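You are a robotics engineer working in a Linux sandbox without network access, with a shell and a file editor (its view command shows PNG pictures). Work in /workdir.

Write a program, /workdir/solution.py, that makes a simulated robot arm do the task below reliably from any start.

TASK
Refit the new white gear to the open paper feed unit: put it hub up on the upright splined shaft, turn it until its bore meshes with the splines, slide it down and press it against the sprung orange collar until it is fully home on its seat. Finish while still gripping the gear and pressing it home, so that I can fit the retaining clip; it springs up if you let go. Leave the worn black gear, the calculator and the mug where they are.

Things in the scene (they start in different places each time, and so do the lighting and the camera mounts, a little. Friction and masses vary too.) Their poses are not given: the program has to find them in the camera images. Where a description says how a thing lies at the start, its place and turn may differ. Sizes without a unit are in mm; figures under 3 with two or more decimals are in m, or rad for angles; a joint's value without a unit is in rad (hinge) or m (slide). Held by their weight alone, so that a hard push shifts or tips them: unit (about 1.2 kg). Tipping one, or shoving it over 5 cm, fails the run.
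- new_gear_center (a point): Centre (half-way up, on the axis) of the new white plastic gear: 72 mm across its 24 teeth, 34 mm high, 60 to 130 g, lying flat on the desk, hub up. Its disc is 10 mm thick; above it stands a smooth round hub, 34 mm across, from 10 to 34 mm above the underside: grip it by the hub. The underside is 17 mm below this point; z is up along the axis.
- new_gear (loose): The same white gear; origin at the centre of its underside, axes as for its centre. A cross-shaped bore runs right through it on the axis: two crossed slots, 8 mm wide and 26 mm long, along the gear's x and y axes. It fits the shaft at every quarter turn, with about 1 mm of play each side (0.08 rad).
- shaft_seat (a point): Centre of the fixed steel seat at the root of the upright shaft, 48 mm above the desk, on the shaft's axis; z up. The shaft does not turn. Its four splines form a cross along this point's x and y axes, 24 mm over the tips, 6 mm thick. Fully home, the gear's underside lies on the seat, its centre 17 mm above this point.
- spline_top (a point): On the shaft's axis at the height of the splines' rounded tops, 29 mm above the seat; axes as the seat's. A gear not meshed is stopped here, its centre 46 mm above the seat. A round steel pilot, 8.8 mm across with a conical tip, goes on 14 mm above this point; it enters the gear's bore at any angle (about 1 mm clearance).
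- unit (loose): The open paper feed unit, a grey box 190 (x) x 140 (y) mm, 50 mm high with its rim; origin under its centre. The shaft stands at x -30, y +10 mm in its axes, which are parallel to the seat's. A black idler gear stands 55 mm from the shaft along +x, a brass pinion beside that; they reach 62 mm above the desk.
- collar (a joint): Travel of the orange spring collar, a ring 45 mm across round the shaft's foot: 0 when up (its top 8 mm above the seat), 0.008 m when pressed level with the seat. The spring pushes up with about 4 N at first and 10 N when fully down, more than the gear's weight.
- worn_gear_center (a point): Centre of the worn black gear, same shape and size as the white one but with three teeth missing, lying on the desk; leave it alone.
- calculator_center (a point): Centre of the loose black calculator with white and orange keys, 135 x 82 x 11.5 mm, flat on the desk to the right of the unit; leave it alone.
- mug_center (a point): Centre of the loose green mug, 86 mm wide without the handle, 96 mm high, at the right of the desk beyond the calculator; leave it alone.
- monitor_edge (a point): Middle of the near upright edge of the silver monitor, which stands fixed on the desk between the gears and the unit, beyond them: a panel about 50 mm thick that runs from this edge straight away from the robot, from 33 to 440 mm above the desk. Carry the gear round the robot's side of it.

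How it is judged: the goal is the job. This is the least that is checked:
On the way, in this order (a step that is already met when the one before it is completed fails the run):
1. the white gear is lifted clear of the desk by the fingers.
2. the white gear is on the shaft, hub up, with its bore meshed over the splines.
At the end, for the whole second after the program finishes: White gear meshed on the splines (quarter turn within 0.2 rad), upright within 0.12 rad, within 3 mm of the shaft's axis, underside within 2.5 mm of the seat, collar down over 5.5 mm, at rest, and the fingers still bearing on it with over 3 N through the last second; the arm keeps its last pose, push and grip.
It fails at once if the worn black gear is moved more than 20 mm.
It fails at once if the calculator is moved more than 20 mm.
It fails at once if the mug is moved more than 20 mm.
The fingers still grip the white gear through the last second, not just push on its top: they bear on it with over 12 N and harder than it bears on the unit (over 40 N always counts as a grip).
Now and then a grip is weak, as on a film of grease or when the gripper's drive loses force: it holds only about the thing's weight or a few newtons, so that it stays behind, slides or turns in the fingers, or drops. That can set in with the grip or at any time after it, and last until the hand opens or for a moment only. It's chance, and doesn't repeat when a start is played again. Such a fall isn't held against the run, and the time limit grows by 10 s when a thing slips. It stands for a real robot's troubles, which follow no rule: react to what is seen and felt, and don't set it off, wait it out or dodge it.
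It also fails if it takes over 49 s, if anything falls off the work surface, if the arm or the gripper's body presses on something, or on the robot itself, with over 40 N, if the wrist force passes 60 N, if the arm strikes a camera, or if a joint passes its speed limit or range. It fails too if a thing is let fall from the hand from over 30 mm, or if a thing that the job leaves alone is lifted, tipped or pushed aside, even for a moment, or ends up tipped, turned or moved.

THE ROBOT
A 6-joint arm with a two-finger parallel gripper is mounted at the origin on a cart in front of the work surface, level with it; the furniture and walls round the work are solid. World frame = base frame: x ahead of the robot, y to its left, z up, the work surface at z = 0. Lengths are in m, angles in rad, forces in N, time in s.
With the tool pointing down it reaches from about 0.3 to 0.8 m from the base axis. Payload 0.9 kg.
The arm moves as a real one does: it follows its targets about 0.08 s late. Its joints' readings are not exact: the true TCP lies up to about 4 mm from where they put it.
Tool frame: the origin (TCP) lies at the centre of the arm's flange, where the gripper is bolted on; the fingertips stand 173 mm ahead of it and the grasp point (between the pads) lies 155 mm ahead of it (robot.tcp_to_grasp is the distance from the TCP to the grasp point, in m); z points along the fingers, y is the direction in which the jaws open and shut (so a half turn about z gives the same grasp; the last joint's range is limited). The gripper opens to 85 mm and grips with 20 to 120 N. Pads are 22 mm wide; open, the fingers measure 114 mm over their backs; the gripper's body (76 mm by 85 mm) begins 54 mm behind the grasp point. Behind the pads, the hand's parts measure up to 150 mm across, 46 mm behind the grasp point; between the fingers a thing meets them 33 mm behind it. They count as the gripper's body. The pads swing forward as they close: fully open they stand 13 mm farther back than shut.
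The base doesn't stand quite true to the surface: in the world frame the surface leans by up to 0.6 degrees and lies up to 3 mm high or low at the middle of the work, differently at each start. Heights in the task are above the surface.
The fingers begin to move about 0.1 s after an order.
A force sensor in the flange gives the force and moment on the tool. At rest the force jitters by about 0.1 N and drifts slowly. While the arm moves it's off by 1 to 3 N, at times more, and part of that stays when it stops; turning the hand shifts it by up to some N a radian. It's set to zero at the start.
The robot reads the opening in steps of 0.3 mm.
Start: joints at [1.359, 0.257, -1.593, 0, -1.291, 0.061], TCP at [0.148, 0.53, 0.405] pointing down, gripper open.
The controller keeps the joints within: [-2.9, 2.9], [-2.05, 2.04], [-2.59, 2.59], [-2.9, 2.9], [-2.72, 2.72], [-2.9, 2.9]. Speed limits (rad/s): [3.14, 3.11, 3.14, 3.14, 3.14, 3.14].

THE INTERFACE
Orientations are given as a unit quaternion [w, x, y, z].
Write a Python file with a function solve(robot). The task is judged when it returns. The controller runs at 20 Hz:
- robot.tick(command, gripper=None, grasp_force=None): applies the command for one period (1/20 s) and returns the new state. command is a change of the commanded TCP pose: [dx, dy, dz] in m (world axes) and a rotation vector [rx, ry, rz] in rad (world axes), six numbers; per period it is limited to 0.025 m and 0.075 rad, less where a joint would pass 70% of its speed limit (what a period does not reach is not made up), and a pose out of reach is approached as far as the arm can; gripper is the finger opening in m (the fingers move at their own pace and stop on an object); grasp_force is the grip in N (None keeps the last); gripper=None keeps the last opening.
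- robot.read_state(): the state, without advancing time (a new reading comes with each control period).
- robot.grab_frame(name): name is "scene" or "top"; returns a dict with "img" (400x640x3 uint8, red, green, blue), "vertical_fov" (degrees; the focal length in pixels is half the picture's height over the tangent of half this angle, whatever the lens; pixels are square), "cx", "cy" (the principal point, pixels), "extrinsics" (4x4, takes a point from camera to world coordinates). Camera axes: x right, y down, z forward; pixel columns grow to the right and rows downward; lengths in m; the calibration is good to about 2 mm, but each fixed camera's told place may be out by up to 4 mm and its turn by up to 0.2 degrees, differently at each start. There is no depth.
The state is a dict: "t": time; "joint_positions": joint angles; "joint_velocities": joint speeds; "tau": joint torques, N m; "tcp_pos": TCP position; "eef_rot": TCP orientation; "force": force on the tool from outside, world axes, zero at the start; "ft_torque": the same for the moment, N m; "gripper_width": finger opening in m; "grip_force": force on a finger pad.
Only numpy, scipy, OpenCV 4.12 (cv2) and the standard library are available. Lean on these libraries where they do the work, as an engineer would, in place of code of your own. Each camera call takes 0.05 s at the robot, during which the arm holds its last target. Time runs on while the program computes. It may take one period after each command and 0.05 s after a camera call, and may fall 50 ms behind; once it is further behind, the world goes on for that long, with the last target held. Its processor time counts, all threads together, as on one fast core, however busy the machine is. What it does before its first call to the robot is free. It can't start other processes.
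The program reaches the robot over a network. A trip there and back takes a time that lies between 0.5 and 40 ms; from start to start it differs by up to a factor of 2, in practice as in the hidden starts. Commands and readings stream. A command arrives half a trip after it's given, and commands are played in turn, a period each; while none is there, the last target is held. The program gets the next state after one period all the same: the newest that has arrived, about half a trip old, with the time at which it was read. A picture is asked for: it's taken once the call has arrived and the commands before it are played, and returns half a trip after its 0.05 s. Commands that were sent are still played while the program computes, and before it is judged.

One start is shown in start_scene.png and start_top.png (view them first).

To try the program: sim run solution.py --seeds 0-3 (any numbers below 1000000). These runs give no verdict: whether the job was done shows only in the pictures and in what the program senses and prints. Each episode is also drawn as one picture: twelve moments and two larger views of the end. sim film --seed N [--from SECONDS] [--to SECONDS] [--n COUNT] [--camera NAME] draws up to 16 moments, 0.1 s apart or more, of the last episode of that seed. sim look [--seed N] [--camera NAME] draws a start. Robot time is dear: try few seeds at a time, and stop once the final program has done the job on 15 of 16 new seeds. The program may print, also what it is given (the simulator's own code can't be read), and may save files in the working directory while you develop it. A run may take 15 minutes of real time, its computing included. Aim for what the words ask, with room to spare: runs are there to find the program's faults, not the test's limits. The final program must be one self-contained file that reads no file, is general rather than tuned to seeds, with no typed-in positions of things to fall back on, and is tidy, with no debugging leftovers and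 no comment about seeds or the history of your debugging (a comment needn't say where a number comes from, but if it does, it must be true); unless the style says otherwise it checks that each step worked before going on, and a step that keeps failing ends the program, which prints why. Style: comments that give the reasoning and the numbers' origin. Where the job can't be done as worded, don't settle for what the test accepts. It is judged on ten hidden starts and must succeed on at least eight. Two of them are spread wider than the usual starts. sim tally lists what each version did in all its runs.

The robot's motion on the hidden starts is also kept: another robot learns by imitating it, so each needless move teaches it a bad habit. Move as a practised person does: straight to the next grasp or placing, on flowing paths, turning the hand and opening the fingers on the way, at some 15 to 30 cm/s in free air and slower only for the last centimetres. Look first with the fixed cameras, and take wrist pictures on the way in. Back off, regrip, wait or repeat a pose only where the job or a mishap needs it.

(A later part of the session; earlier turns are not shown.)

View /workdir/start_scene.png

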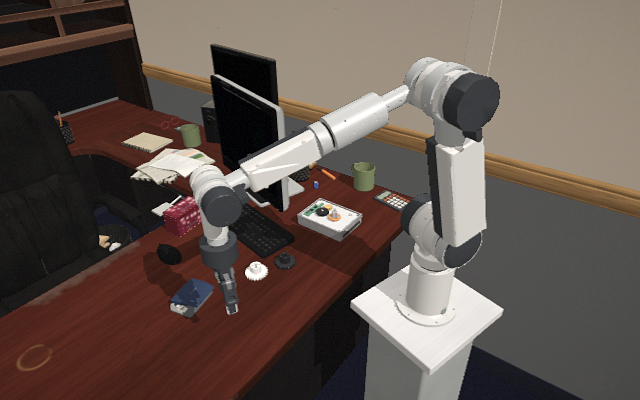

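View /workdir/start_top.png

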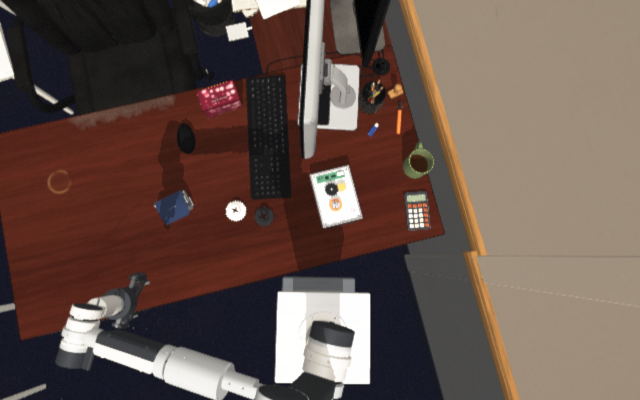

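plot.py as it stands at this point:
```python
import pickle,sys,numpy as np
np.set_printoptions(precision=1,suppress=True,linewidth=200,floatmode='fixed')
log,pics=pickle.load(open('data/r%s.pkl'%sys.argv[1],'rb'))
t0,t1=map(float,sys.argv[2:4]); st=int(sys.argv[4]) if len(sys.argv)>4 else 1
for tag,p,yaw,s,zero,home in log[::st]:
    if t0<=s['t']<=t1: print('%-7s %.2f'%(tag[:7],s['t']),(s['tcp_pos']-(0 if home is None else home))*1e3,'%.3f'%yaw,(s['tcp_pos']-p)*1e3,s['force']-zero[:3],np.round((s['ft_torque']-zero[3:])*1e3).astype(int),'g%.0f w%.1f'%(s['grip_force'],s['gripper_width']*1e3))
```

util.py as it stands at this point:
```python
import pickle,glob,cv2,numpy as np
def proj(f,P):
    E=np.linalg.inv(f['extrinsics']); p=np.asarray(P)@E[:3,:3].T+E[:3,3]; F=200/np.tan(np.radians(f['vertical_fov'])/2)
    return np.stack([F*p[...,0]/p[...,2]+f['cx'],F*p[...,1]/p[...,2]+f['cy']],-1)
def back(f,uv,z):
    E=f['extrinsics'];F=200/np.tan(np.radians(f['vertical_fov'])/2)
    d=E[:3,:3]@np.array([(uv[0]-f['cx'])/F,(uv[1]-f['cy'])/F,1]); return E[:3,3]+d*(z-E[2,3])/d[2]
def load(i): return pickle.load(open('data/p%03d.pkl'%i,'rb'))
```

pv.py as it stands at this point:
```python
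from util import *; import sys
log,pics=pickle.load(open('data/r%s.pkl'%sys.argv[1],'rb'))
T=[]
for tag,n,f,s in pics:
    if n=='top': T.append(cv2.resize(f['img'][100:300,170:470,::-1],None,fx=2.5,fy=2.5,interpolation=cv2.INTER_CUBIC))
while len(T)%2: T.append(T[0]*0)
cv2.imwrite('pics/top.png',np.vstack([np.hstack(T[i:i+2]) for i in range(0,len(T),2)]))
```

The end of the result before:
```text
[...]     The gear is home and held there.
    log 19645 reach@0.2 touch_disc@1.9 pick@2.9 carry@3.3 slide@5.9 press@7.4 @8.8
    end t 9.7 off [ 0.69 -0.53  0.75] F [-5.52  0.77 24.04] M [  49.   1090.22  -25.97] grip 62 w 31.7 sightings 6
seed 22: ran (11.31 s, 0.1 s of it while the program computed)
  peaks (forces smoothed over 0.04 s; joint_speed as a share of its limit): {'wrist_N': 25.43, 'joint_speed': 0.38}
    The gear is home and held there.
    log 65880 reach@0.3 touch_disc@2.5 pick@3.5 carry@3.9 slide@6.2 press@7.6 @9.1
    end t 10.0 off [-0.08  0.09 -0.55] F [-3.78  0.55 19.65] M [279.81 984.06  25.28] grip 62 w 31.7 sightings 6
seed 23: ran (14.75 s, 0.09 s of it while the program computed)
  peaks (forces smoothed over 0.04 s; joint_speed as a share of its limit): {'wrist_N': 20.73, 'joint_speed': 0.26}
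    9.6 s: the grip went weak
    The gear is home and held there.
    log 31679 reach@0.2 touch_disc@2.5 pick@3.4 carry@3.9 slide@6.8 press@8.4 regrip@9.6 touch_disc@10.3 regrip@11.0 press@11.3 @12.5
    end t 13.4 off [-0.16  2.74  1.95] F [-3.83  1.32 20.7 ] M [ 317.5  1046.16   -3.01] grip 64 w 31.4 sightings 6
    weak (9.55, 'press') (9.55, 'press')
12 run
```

```bash
cd /workdir; python3 plot.py 14134 5.1 12.4 3;  python3 plot.py 14134 14 21 2; python3 plot.py 14134 21 26 5
```

```bash
cd /workdir; cat > pv.py <<'E'
from util import *; import sys
log,pics=pickle.load(open('data/r%s.pkl'%sys.argv[1],'rb'))
T=[]
for tag,n,f,s in pics[2:]:
    if n=='scene':
        x,y=proj(f,s['tcp_pos']-[0,0,.17]).astype(int)
        T.append(cv2.resize(f['img'][y-25:y+25,x-25:x+25,::-1],None,fx=8,fy=8,interpolation=cv2.INTER_NEAREST))
while len(T)%4: T.append(T[0]*0)
cv2.imwrite('pics/scene.png',np.vstack([np.hstack(T[i:i+4]) for i in range(0,len(T),4)]))
E
python3 pv.py 14134; python3 plot.py 67477 6.3 8.3 2; python3 plot.py 31679 9.2 11.6 2
```

View /workdir/pics/scene.png

```text
carry   5.12 [-49.2  77.0  69.9] -0.599 [-11.5  19.1  -0.3] [-0.5  0.7 -1.1] [-26  27  31] g52 w31.4
set_dow 5.28 [-27.1  43.4  78.2] -0.585 [-8.2 14.4  1.6] [-0.3 -0.5 -0.9] [-117  -63   24] g29 w32.0
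set_dow 5.42 [-15.9  25.1  80.5] -0.585 [-2.0  3.8  2.3] [-0.2  0.2 -1.0] [-92 -37  29] g29 w32.0
set_dow 5.58 [-14.4  22.7  80.1] -0.585 [ 2.5 -0.3  1.9] [-0.7  1.6 -1.2] [-13  -5  41] g29 w32.0
set_dow 5.72 [-22.8  26.0  77.7] -0.585 [ 9.4 -6.2 -0.8] [ 0.2  0.1 -2.4] [-74 -59  21] g29 w32.0
set_dow 5.88 [-45.4  39.1  78.0] -0.585 [ 15.4 -10.0  -0.2] [ 0.9  0.3 -2.2] [-31 -56  -3] g29 w32.0
set_dow 6.03 [-77.3  58.3  76.3] -0.585 [12.5 -8.0  5.3] [-1.3  2.2 -0.8] [10 65 12] g29 w32.0
set_dow 6.17 [-97.7  71.1  63.9] -0.585 [ 5.0 -2.8 15.4] [-1.0  1.2  0.3] [18 55  7] g29 w32.0
set_dow 6.33 [-104.4   75.4   34.4] -0.585 [ 1.3 -0.3 23.0] [-0.7  1.8 -0.1] [-3  8  7] g29 w32.0
set_dow 6.47 [-105.8   75.7   -0.3] -0.585 [ 0.1 -0.2 13.7] [ 0.3  0.4 -2.7] [-5 14 23] g29 w32.0
set_dow 6.62 [-105.8   75.7  -18.6] -0.585 [ 0.1 -0.2  5.5] [-0.5  0.9 -1.9] [ -7 -20  34] g29 w32.0
set_dow 6.78 [-105.6   75.7  -23.5] -0.585 [ 0.3 -0.1  2.9] [-0.7  1.1 -1.3] [-25   9  31] g29 w32.0
set_dow 6.92 [-105.6   75.8  -26.0] -0.585 [ 0.4 -0.1  2.9] [-0.3  1.0 -1.2] [-9 -8  6] g29 w32.0
set_dow 7.08 [-105.8   75.9  -29.1] -0.585 [0.1 0.1 2.2] [-0.3  0.7 -0.8] [10 -7 12] g29 w32.0
set_dow 7.22 [-105.8   76.0  -31.8] -0.585 [0.1 0.1 1.8] [-0.2  0.5 -1.1] [19  4 22] g29 w32.0
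set_dow 7.38 [-105.9   76.0  -34.3] -0.585 [0.0 0.1 1.7] [-0.3  0.7 -1.0] [-12  -9  10] g29 w32.0
set_dow 7.53 [-105.9   76.0  -36.8] -0.585 [0.0 0.1 1.7] [-0.7  1.1 -0.9] [ 6  0 23] g29 w32.0
set_dow 7.67 [-105.9   75.9  -39.2] -0.585 [0.0 0.1 1.7] [-0.9  0.7 -1.0] [-13  -3  55] g29 w32.0
set_dow 7.83 [-105.9   76.0  -41.6] -0.585 [0.0 0.1 1.6] [-0.5  0.6 -1.1] [-14  -5  27] g29 w32.0
set_dow 7.97 [-105.9   76.0  -44.0] -0.585 [0.0 0.1 1.7] [-1.0  1.0 -1.5] [-24  -1  13] g29 w32.0
set_dow 8.12 [-105.9   76.0  -46.4] -0.585 [0.0 0.1 1.7] [-0.7  1.2 -1.3] [-15   2   7] g29 w32.0
set_dow 8.28 [-105.8   76.0  -47.7] -0.585 [ 0.1  0.1 -0.6] [ 0.1 -0.1  3.5] [81  5  0] g29 w32.0
set_dow 8.43 [-105.8   76.0  -47.7] -0.585 [ 0.1  0.1 -0.6] [0.2 0.1 1.4] [ 6 -5  6] g0 w45.1
touch_d 8.57 [-105.9   76.0  -47.8] -0.585 [-0.0  0.1  0.1] [0.0 0.2 1.1] [18 -1  1] g0 w56.1
touch_d 8.72 [-105.9   76.0  -47.8] -0.585 [0.0 0.1 2.5] [0.1 0.2 1.4] [ 3 -4  2] g0 w56.1
touch_d 8.88 [-105.8   76.0  -49.8] -0.585 [0.1 0.1 2.9] [ 0.1 -0.1  1.5] [-6 -2 -9] g0 w56.1
touch_d 9.03 [-105.8   76.0  -52.8] -0.585 [0.1 0.1 2.3] [-1.9  1.2 20.0] [692 743  31] g9 w56.1
touch_d 9.18 [-106.4   75.9  -50.2] -0.585 [-0.5  0.1 -2.5] [0.3 0.1 0.3] [-23  -6 -11] g0 w56.1
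pick    9.38 [-106.7   75.9  -49.2] -0.585 [-0.8  0.1 -1.4] [ 0.1  0.0 -0.7] [-10   8   8] g0 w42.7
pick    9.53 [-106.7   75.9  -48.3] -0.585 [-0.8  0.1 -0.5] [-0.4 -0.0 -1.6] [ 15  33 -10] g60 w31.4
carry   9.72 [-106.5   76.4  -45.0] -0.585 [-1.2  0.0 -5.6] [-0.2 -0.2 -2.2] [-22 -38  13] g28 w32.0
set_dow 9.88 [-105.8   76.5  -35.8] -0.585 [-0.5  0.1 -0.2] [ 0.3 -0.1 -1.4] [-26   4   3] g19 w32.3
set_dow 10.03 [-105.3   76.5  -34.4] -0.585 [-0.0  0.1  3.5] [ 0.2  0.1 -1.7] [-20  28   0] g19 w32.3
set_dow 10.18 [-105.0   76.5  -36.8] -0.585 [0.3 0.1 3.6] [-0.1  0.1 -1.7] [-14   8  -5] g19 w32.3
set_dow 10.32 [-104.7   76.6  -40.1] -0.585 [0.6 0.2 2.7] [-0.3  0.1 -1.4] [-22  27   8] g19 w32.3
set_dow 10.47 [-104.4   76.6  -42.7] -0.585 [0.9 0.2 2.5] [-0.0 -0.0 -1.3] [ -2   9 -13] g19 w32.3
set_dow 10.62 [-104.1   76.6  -45.1] -0.585 [1.2 0.2 2.5] [ 0.0 -0.3 -1.5] [  1 -19  -7] g19 w32.3
set_dow 10.78 [-104.7   76.5  -47.8] -0.585 [ 0.5  0.2 -0.9] [ 0.1 -0.1 -1.8] [-10 -12   3] g19 w32.3
set_dow 10.93 [-104.8   76.5  -47.9] -0.585 [ 0.5  0.2 -0.9] [ 0.3 -0.0 -0.1] [-10   1   6] g0 w38.1
set_dow 11.07 [-105.0   76.5  -47.8] -0.585 [ 0.2  0.1 -0.8] [-0.2  0.2 -0.4] [-28 -11 -10] g0 w55.8
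touch_d 11.22 [-105.4   76.5  -47.7] -0.585 [-0.1  0.1  1.7] [ 0.1 -0.1 -0.3] [-8 -5  2] g0 w56.1
touch_d 11.38 [-105.1   76.5  -48.3] -0.585 [0.2 0.1 3.5] [ 0.3 -0.7 -0.1] [ 15 -19   2] g0 w56.1
touch_d 11.53 [-105.1   76.5  -51.3] -0.585 [0.1 0.1 2.8] [ 0.3 -0.3 -0.2] [-7 10  3] g0 w56.1
touch_d 11.68 [-105.4   76.5  -51.2] -0.585 [-0.1  0.1 -4.0] [-1.3 -0.2 -0.8] [15 50 -2] g0 w56.1
pick    11.88 [-106.0   76.5  -48.6] -0.585 [-0.7  0.1 -1.4] [ 0.3  0.0 -0.6] [ 6 -1 -9] g0 w50.0
pick    12.03 [-106.0   76.4  -47.9] -0.585 [-0.7  0.1 -0.7] [0.4 0.1 1.1] [ 91 -76 -23] g60 w31.4
carry   12.22 [-105.1   77.6  -46.7] -0.585 [-0.9  0.1 -3.4] [-0.2 -0.2 -1.8] [ 3 -5 -2] g60 w31.4
carry   12.38 [-105.6   77.5  -37.0] -0.585 [ -1.5   0.0 -11.2] [-0.1 -0.2 -2.8] [-28  18  -6] g60 w31.4
slide   14.03 [ 0.1  0.2 47.7] -0.581 [0.1 0.2 2.5] [-0.1  0.3 -0.1] [ -5   7 -11] g60 w31.4
slide   14.12 [ 0.1  0.1 45.2] -0.581 [0.1 0.1 2.3] [-0.2  0.3 -0.2] [ -4  13 -16] g60 w31.4
slide   14.22 [ 0.1  0.1 42.8] -0.581 [0.1 0.1 2.3] [-0.4 -0.0  0.2] [-15   5  11] g60 w31.4
slide   14.32 [ 0.0  0.1 40.4] -0.581 [0.0 0.1 2.2] [ 0.3 -0.2 -0.1] [ 17  -5 -18] g60 w31.4
slide   14.43 [ 0.0  0.1 38.2] -0.581 [0.0 0.1 2.1] [0.2 0.3 0.2] [-9  6 -2] g60 w31.4
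slide   14.53 [ 0.0  0.1 35.9] -0.581 [0.0 0.1 2.1] [-0.2  0.3  0.4] [ 1 -4 -5] g60 w31.4
slide   14.62 [ 0.0  0.1 33.6] -0.581 [0.0 0.1 2.1] [-0.2  0.6 -0.1] [-15  13 -14] g60 w31.4
slide   14.72 [ 0.0  0.1 31.3] -0.581 [0.0 0.1 2.1] [-0.1 -0.1  0.3] [  7   3 -17] g60 w31.4
slide   14.82 [ 0.0  0.1 29.0] -0.581 [0.0 0.1 2.2] [0.1 0.2 0.6] [ 14  13 -26] g60 w31.4
slide   14.93 [ 0.2  0.0 27.1] -0.581 [0.2 0.0 2.5] [-1.0 -1.5  8.4] [-273  215    9] g60 w31.4
slide   15.03 [ 0.4 -0.4 26.7] -0.581 [ 0.6 -0.1  0.1] [-0.4 -1.7  8.7] [-359   47   28] g61 w31.4
slide   15.12 [ 0.3 -0.6 26.7] -0.581 [ 0.5 -0.2  0.1] [-0.7 -0.3  8.1] [-44 184  59] g61 w31.4
slide   15.22 [ 0.3 -0.6 26.7] -0.581 [ 0.5 -0.2  0.1] [-0.9 -0.4  8.0] [-88 191  50] g61 w31.4
twist   15.32 [ 0.3 -0.6 26.7] -0.531 [ 0.5 -0.2  0.1] [-0.3 -1.7  5.5] [-325   38   19] g60 w31.4
twist   15.43 [ 0.3 -0.6 26.7] -0.481 [ 0.5 -0.2  0.0] [ 0.3 -1.4  3.4] [-280  -25    4] g60 w31.4
twist   15.53 [ 0.3 -0.6 26.6] -0.506 [ 0.5 -0.2  0.0] [-0.0 -0.8  2.3] [-265  -51   12] g60 w31.4
twist   15.62 [ 0.3 -0.6 26.6] -0.556 [ 0.5 -0.2  0.0] [-0.0 -1.0  2.6] [-291  -28    0] g60 w31.4
twist   15.72 [ 0.3 -0.6 26.7] -0.606 [ 0.5 -0.2  0.1] [-0.9 -1.5  5.2] [-340  239   43] g60 w31.4
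twist   15.82 [ 0.3 -0.6 26.8] -0.656 [ 0.5 -0.2  0.1] [-3.7  0.3 14.3] [ 14 750 138] g61 w31.4
twist   15.93 [ 0.3 -0.6 26.9] -0.681 [ 0.5 -0.2  0.3] [-4.3  0.4 23.2] [266 821 155] g62 w31.4
twist   16.02 [ 0.3 -0.6 26.9] -0.631 [ 0.5 -0.2  0.3] [-2.0 -1.8 20.6] [-85 237  34] g62 w31.4
twist   16.12 [ 0.2 -0.6 26.8] -0.581 [ 0.5 -0.2  0.1] [ 0.1 -1.3  9.4] [-326  -57   22] g61 w31.4
hop     16.23 [ 0.2 -0.6 26.7] -0.581 [ 0.4 -0.2 -3.9] [ 0.7 -1.7  5.8] [-399 -115   24] g60 w31.4
hop     16.32 [-0.8 -0.5 28.4] -0.581 [-0.5 -0.1 -6.3] [ 2.8  1.0 -1.5] [  40 -529   -7] g60 w31.4
hop     16.43 [-1.5 -0.4 32.4] -0.581 [-1.3 -0.0 -6.2] [ 1.4  0.5 -1.1] [  16 -324   -5] g60 w31.4
hop     16.52 [-1.4 -0.5 37.9] -0.581 [-1.1 -0.0 -4.7] [-0.6  0.5 -0.6] [ -8  19 -19] g60 w31.4
hop     16.62 [-0.9 -0.5 43.1] -0.581 [-0.7 -0.1 -3.5] [-0.0  0.1 -0.2] [-20   2   4] g60 w31.4
hop     16.73 [-0.6 -0.5 47.7] -0.581 [-0.4 -0.1 -2.9] [ 0.3  0.1 -0.3] [-19 -20 -13] g60 w31.4
hop     16.82 [-0.2 -0.5 51.4] -0.581 [-1.2 -2.2 -0.8] [-0.2  0.1  0.1] [ 5 25 -3] g60 w31.4
hop     16.93 [ 1.1  0.6 53.4] -0.581 [-1.2 -3.3 -0.2] [-0.3 -0.4 -0.5] [-16  20  -3] g60 w31.4
hop     17.02 [-0.2 -1.3 54.4] -0.581 [-0.2 -1.3  3.1] [-0.4  0.3 -0.2] [27 22 -5] g60 w31.4
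hop     17.12 [ 0.1 -0.7 54.2] -0.581 [ 0.1 -0.7  5.4] [-0.3  0.0 -0.1] [-16  29   9] g60 w31.4
hop     17.23 [ 1.0 -0.5 52.4] -0.581 [ 1.0 -0.5  6.0] [-0.2  0.1 -0.2] [12 -9  2] g60 w31.4
slide   17.32 [ 1.0 -0.3 48.9] -0.581 [ 1.0 -0.3  4.7] [-0.3 -0.5  0.2] [ -2 -10  -7] g60 w31.4
slide   17.43 [ 0.5 -0.1 45.4] -0.581 [ 0.5 -0.1  3.5] [-0.5 -0.3 -0.1] [19 19 -3] g60 w31.4
slide   17.52 [ 0.3 -0.0 42.5] -0.581 [ 0.3 -0.0  2.8] [ 0.2 -0.2  0.0] [-4 10 -8] g60 w31.4
slide   17.62 [ 0.3  0.0 40.0] -0.581 [0.3 0.0 2.6] [ 0.5 -1.0  1.1] [-196 -177    0] g60 w31.4
slide   17.73 [ 0.7 -0.0 38.3] -0.581 [0.2 0.6 1.9] [ 1.9 -2.4  2.6] [-496 -417    5] g60 w31.4
slide   17.82 [ 0.9 -0.0 36.8] -0.581 [-0.6  1.7  1.0] [ 2.0 -2.3  1.4] [-395 -368    6] g60 w31.4
slide   17.93 [ 0.8 -0.1 34.9] -0.581 [-1.6  2.5 -0.1] [ 1.8 -1.5  1.5] [-323 -403    5] g60 w31.4
slide   18.02 [ 1.2 -0.7 33.5] -0.581 [-1.5  2.2 -0.5] [-1.8  2.7  2.4] [450 390   9] g60 w31.4
slide   18.12 [ 1.4 -0.9 33.0] -0.581 [-0.6  0.9 -0.4] [-1.8  2.3  1.8] [466 417  -5] g60 w31.4
slide   18.23 [ 1.6 -0.9 33.0] -0.581 [0.8 0.1 0.3] [-2.6  0.0  1.5] [ 73 507  16] g60 w31.4
slide   18.32 [ 1.7 -0.9 32.5] -0.581 [ 1.9 -0.2  0.6] [-0.6  1.4  3.0] [298 134  18] g60 w31.4
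slide   18.43 [ 1.2 -0.9 31.4] -0.581 [ 1.4 -0.4  0.3] [ 2.1 -1.4  2.9] [-272 -333   -6] g60 w31.4
slide   18.52 [ 1.1 -0.9 31.1] -0.581 [0.6 0.2 0.6] [ 2.4 -1.1  3.0] [-220 -373  -22] g60 w31.4
slide   18.62 [ 1.1 -0.9 31.1] -0.581 [-0.2  0.6  1.2] [ 2.2 -0.5  3.0] [-132 -382  -13] g60 w31.4
slide   18.73 [ 1.1 -0.9 31.1] -0.581 [-0.9  0.8  1.8] [1.9 0.1 3.1] [  -9 -363   -3] g60 w31.4
slide   18.82 [ 1.1 -1.0 30.6] -0.581 [-1.6  0.8  1.9] [ 0.8 -0.1  3.6] [ -58 -151  -24] g60 w31.4
slide   18.93 [ 1.6 -1.0 29.4] -0.581 [-1.2  0.7  1.2] [-1.2  1.4  4.0] [214 174   4] g60 w31.4
slide   19.02 [ 1.8 -1.0 28.5] -0.581 [-0.8  0.4  0.7] [-1.4  1.2  4.4] [236 214  -8] g60 w31.4
slide   19.12 [ 1.8 -1.0 28.3] -0.581 [-0.2 -0.0  0.8] [-3.0  1.9  4.6] [381 550  14] g60 w31.4
slide   19.23 [ 2.0 -1.1 28.2] -0.581 [ 1.2 -0.7  1.1] [-3.6  0.2  3.9] [104 624  14] g60 w31.4
twist   19.32 [ 2.1 -1.1 28.0] -0.531 [ 1.3 -0.7  0.9] [-2.6  2.9  7.0] [500 429 -19] g60 w31.4
twist   19.43 [ 2.1 -1.0 27.9] -0.481 [ 1.3 -0.7  0.8] [-2.4  3.6  5.8] [670 442 -22] g60 w31.4
twist   19.52 [ 2.1 -1.1 27.9] -0.506 [ 1.3 -0.7  0.8] [-1.8  3.5  6.9] [604 377 -17] g60 w31.4
twist   19.62 [ 2.0 -1.1 27.9] -0.556 [ 1.2 -0.7  0.8] [-2.1  2.0  8.3] [382 420  35] g61 w31.4
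twist   19.73 [ 2.0 -1.1 27.8] -0.606 [ 1.2 -0.7  0.7] [-2.1  1.5  8.4] [263 449   9] g61 w31.4
twist   19.82 [ 2.0 -1.1 27.8] -0.656 [ 1.1 -0.8  0.7] [-2.7  1.0  8.7] [176 503  26] g61 w31.4
twist   19.93 [ 2.0 -1.1 27.8] -0.681 [ 1.1 -0.8  0.7] [-2.2  0.5  7.9] [144 492  31] g61 w31.4
twist   20.02 [ 1.9 -1.1 27.8] -0.631 [ 1.1 -0.8  0.7] [-1.8  0.9  8.1] [256 446 -12] g61 w31.4
twist   20.12 [ 2.0 -1.1 27.8] -0.581 [ 1.2 -0.7  0.7] [-1.5  3.3  8.4] [652 334 -36] g61 w31.4
sweep   20.23 [ 1.9 -1.1 27.7] -0.616 [ 1.8 -2.2  0.8] [-1.5  4.0 12.8] [816 350 -15] g61 w31.4
sweep   20.32 [ 1.8 -0.8 27.7] -0.651 [ 1.9 -2.6  0.8] [-0.3 -0.1 12.7] [-117  162   13] g61 w31.4
sweep   20.43 [ 1.6 -0.7 27.7] -0.686 [ 1.8 -2.5  0.8] [-0.1 -1.2 11.6] [-209  130    3] g61 w31.4
sweep   20.52 [ 1.6 -0.8 27.7] -0.721 [ 1.8 -2.6  0.8] [-0.1 -1.5 11.9] [-248  153   -1] g61 w31.4
sweep   20.62 [ 1.6 -0.8 27.7] -0.756 [ 1.8 -2.6  0.7] [ 0.1 -1.8 11.6] [-250  129   26] g61 w31.4
sweep   20.73 [ 1.6 -0.8 27.7] -0.791 [ 1.8 -2.6  0.7] [ 0.1 -2.1 11.2] [-315  119   20] g61 w31.4
sweep   20.82 [ 1.6 -0.8 27.6] -0.826 [ 1.8 -2.6  0.7] [ 0.7 -2.3 11.1] [-327  102   13] g61 w31.4
sweep   20.93 [ 1.6 -0.8 27.7] -0.861 [ 1.8 -2.5  0.7] [ 0.2 -2.8 11.1] [-336   55    8] g61 w31.4
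sweep   21.02 [ 1.6 -0.8 27.7] -0.896 [ 1.8 -2.5  0.7] [ 0.1 -2.0 10.9] [-318   92   25] g61 w31.4
sweep   21.27 [ 1.7 -0.8 27.7] -0.984 [ 1.9 -2.4  0.7] [ 0.5 -2.6 11.6] [-302   68    0] g61 w31.4
sweep   21.52 [ 1.7 -0.8 27.7] -1.071 [ 1.9 -2.4  0.8] [ 0.6 -2.6 11.8] [-320    0    5] g61 w31.4
sweep   21.77 [ 1.7 -0.8 27.7] -1.159 [ 1.9 -2.4  0.8] [ 0.9 -3.0 10.8] [-288  -59    1] g61 w31.4
sweep   22.02 [ 1.7 -0.8 27.7] -1.246 [ 1.9 -2.2  0.8] [ 0.9 -3.9 11.1] [-393 -120   -6] g61 w31.4
sweep   22.27 [ 1.7 -0.8 27.7] -1.334 [ 1.7 -1.6  0.8] [ 1.5 -4.3 11.3] [-366  -98  -30] g61 w31.4
sweep   22.52 [ 1.7 -0.8 27.7] -1.421 [ 1.6 -0.9  0.8] [ 1.2 -5.0 11.3] [-469  -59  -48] g61 w31.4
sweep   22.77 [ 1.7 -0.9 27.7] -1.509 [ 1.5 -0.1  0.8] [ 0.6 -2.2 11.4] [ 20  43 -30] g61 w31.4
sweep   23.02 [ 1.7 -0.9 27.7] -1.596 [ 1.5 -0.1  0.8] [-0.6 -3.0 12.6] [-171  148  -32] g61 w31.4
sweep   23.27 [ 1.7 -1.0 27.7] -1.684 [ 1.5 -0.1  0.8] [-1.0 -5.0 13.6] [-370  240  -21] g61 w31.4
sweep   23.52 [ 1.7 -1.0 27.7] -1.771 [ 1.6 -0.2  0.8] [-1.0 -3.8 14.4] [-128  212  -61] g61 w31.4
sweep   23.77 [ 1.7 -1.1 27.7] -1.859 [ 1.5 -0.2  0.8] [-1.4 -4.6 14.9] [-207  237  -34] g61 w31.4
sweep   24.02 [ 1.7 -1.1 27.7] -1.946 [ 1.5 -0.2  0.8] [-1.9 -5.0 15.2] [-240  253  -49] g61 w31.4
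sweep   24.27 [ 1.7 -1.2 27.7] -2.034 [ 1.5 -0.3  0.8] [-2.7 -5.4 14.8] [-266  376  -46] g61 w31.4
sweep   24.52 [ 1.7 -1.2 27.7] -2.121 [ 1.8 -0.2  0.8] [-2.8 -4.6 13.8] [-100  446  -78] g61 w31.4
sweep   24.77 [ 1.6 -1.3 27.7] -2.209 [ 2.3 -0.2  0.8] [-3.1 -4.2 13.3] [  5 450 -73] g61 w31.4
slide   25.02 [ 1.5 -1.2 27.7] -2.261 [ 2.3 -0.4  0.5] [-0.9 -2.6 11.8] [413  33 -55] g61 w31.4
twist   25.27 [ 1.4 -1.2 27.7] -2.236 [ 2.2 -1.0  0.5] [ 0.7 -1.8  9.2] [ 468 -290  -86] g61 w31.4
twist   25.52 [ 1.5 -1.3 27.8] -2.186 [ 2.2 -1.0  0.5] [ 0.8 -3.2 10.7] [ 277 -317 -124] g61 w31.4
twist   25.77 [ 1.4 -1.2 27.7] -2.311 [ 2.2 -1.0  0.5] [-1.5 -3.1 10.8] [363  72 -65] g61 w31.4
```

```text
slide   6.33 [ 0.1  0.3 46.4] 0.080 [0.1 0.3 2.3] [-0.5  0.2 -0.2] [ -7   6 -10] g60 w32.0
slide   6.43 [ 0.1  0.2 44.1] 0.080 [0.1 0.2 2.3] [-0.0  0.2  0.2] [11  0  4] g60 w32.0
slide   6.53 [ 0.1  0.1 42.0] 0.080 [0.1 0.1 1.8] [-2.3 -1.6  1.6] [-418  535   11] g60 w32.0
slide   6.63 [-0.7 -0.1 40.2] 0.080 [0.5 0.4 0.8] [-1.7  0.3  0.9] [-59 382 -20] g60 w32.0
slide   6.73 [-1.5 -0.6 39.2] 0.080 [0.4 0.2 0.8] [-1.2  0.4  0.7] [-53 240  -8] g60 w32.0
slide   6.83 [-2.2 -0.7 38.3] 0.080 [0.3 0.1 1.2] [-1.2  0.1 -0.5] [-29 155 -10] g60 w32.0
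slide   6.93 [-2.5 -0.8 37.4] 0.080 [0.3 0.1 1.9] [-1.1  0.3  0.1] [ -7 126   7] g60 w32.0
slide   7.03 [-2.7 -0.8 36.0] 0.080 [0.3 0.1 2.2] [-0.4  0.7  0.2] [ 99  13 -13] g60 w32.0
slide   7.13 [-2.8 -0.7 34.1] 0.080 [ 0.2 -0.0  2.1] [-0.0  0.9  0.6] [159 -44   2] g60 w32.0
slide   7.23 [-2.8 -0.7 32.4] 0.080 [ 0.1 -0.4  1.7] [0.6 1.2 0.8] [ 229 -133  -10] g60 w32.0
slide   7.33 [-2.8 -0.7 30.9] 0.080 [-0.2 -0.9  1.5] [0.6 1.3 1.2] [ 256 -141  -13] g60 w32.0
slide   7.43 [-2.7 -0.7 29.7] 0.080 [-0.4 -1.5  1.4] [0.1 0.9 0.9] [223 -81  -3] g60 w32.0
slide   7.53 [-2.7 -0.1 28.8] 0.080 [-0.3 -1.2  1.2] [-2.3  1.7  5.4] [324 418  -3] g60 w32.0
slide   7.63 [-3.0  0.8 27.8] 0.080 [ 0.1 -1.1  0.6] [-1.5  2.7  2.0] [458 213 -15] g60 w32.0
slide   7.73 [-3.4  1.9 26.7] 0.080 [-0.0 -0.7  0.7] [-0.3  0.1 -0.6] [25  5  0] g60 w32.0
slide   7.83 [-3.5  2.5 25.9] 0.080 [-0.1 -0.1  2.0] [-0.6 -0.2  0.0] [  5  50 -19] g60 w32.0
slide   7.93 [-3.5  2.6 24.0] 0.080 [0.0 0.1 1.9] [-0.4  0.1  0.1] [-53  78  -6] g60 w32.0
slide   8.03 [-3.6  2.6 22.0] 0.080 [0.0 0.1 1.9] [0.0 0.7 0.2] [ 0 39 -4] g60 w32.0
slide   8.13 [-3.6  2.6 20.1] 0.080 [0.1 0.1 2.0] [-0.2  0.6  0.1] [ -4  43 -12] g60 w32.0
press   8.23 [-3.6  2.6 18.1] 0.080 [0.0 0.1 2.3] [-0.3  0.2 -0.2] [-13  44  -7] g60 w32.0
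press   9.25 [-0.6  2.8  3.8] -0.205 [0.6 0.5 2.2] [-0.5  1.6  7.8] [239 325 -24] g63 w31.4
press   9.35 [-0.6  2.8  2.8] -0.205 [0.7 0.4 2.3] [-1.0  1.5  9.1] [214 346  11] g63 w31.4
press   9.45 [-0.6  2.8  1.9] -0.205 [0.8 0.4 2.5] [-2.9  2.6 20.2] [428 820  -6] g65 w31.4
press   9.55 [-0.6  2.8  1.6] -0.205 [0.8 0.4 2.1] [-2.7  1.5 12.3] [214 545  32] g25 w32.3
regrip  9.65 [-0.6  2.8  1.5] -0.205 [ 0.5  0.2 -1.3] [-2.3  1.1 13.4] [210 453  22] g8 w32.6
regrip  9.75 [-0.9  2.9  2.6] -0.205 [-0.2  0.1 -6.6] [ 2.5 -0.3  8.1] [-203 -461   20] g5 w32.6
regrip  9.85 [-1.1  2.9  6.4] -0.205 [-0.5  0.1 -3.6] [ 1.6 -0.2  6.0] [-140 -351   -7] g4 w32.6
regrip  9.95 [-1.6  3.0  6.9] -0.205 [-1.0  0.2 -3.1] [-3.4  2.8  4.3] [355 481  -1] g2 w38.4
regrip  10.05 [-1.8  3.1  6.9] -0.205 [-1.3  0.3 -3.1] [-0.6  0.5  0.5] [ 29  74 -27] g0 w53.1
regrip  10.15 [-1.8  3.1  7.2] -0.205 [-1.2  0.2 -2.8] [ 0.2  0.6 -0.0] [-21 -21  -3] g0 w56.1
regrip  10.25 [-1.3  3.0  8.4] -0.205 [-0.7  0.1 -1.6] [0.8 0.2 0.6] [ -1 -20 -14] g0 w56.1
touch_d 10.35 [-1.0  2.9  9.4] -0.205 [-0.4  0.1  0.2] [ 0.2 -0.2  0.1] [ -9 -21   6] g0 w56.1
touch_d 10.45 [-0.9  2.9  9.5] -0.205 [-0.3  0.1  1.9] [0.1 0.3 0.0] [-10 -22 -15] g0 w56.1
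touch_d 10.55 [-0.6  2.8  9.5] -0.205 [-0.1  0.0  3.5] [0.5 0.1 0.2] [-20 -28   1] g0 w56.1
touch_d 10.65 [-0.1  2.7  8.7] -0.205 [ 0.5 -0.1  4.3] [-0.3  0.3  0.6] [ -6 -21   4] g0 w56.1
touch_d 10.75 [0.3 2.6 6.8] -0.205 [ 0.9 -0.2  4.0] [-0.3  0.4  0.7] [-16  -7   6] g0 w56.1
touch_d 10.85 [0.5 2.6 5.1] -0.205 [ 1.1 -0.2 -5.6] [ 0.4 -0.2  2.8] [ 17 -60   0] g2 w56.1
touch_d 10.95 [-0.9  2.9  8.0] -0.205 [-0.3  0.0 -2.8] [ 0.1  0.1 -0.2] [-18   2 -13] g0 w56.1
regrip  11.05 [-1.1  2.9  9.3] -0.205 [-0.5  0.1 -1.4] [ 0.2  0.0 -0.2] [  7  20 -12] g0 w56.1
regrip  11.15 [-1.2  2.9  9.5] -0.205 [-0.6  0.1 -1.3] [ 0.3 -0.0 -0.3] [  4 -11  -9] g0 w42.7
regrip  11.25 [-1.1  2.9 10.0] -0.205 [-0.6  0.1 -0.7] [-0.7  0.3  3.2] [ 37 170  -6] g62 w31.4
press   11.35 [-1.0  2.9 10.4] -0.205 [-0.4  0.1  0.9] [ 0.2 -0.2 -0.7] [ 1 -7 21] g61 w31.4
press   11.45 [-0.9  2.9 10.4] -0.205 [-0.3  0.1  3.5] [ 0.4  0.3 -1.0] [-17  23  -8] g61 w31.4
press   11.55 [-0.4  2.8  9.6] -0.205 [ 0.3 -0.1  5.3] [-2.8  1.3  4.9] [393 689  18] g62 w31.4
```

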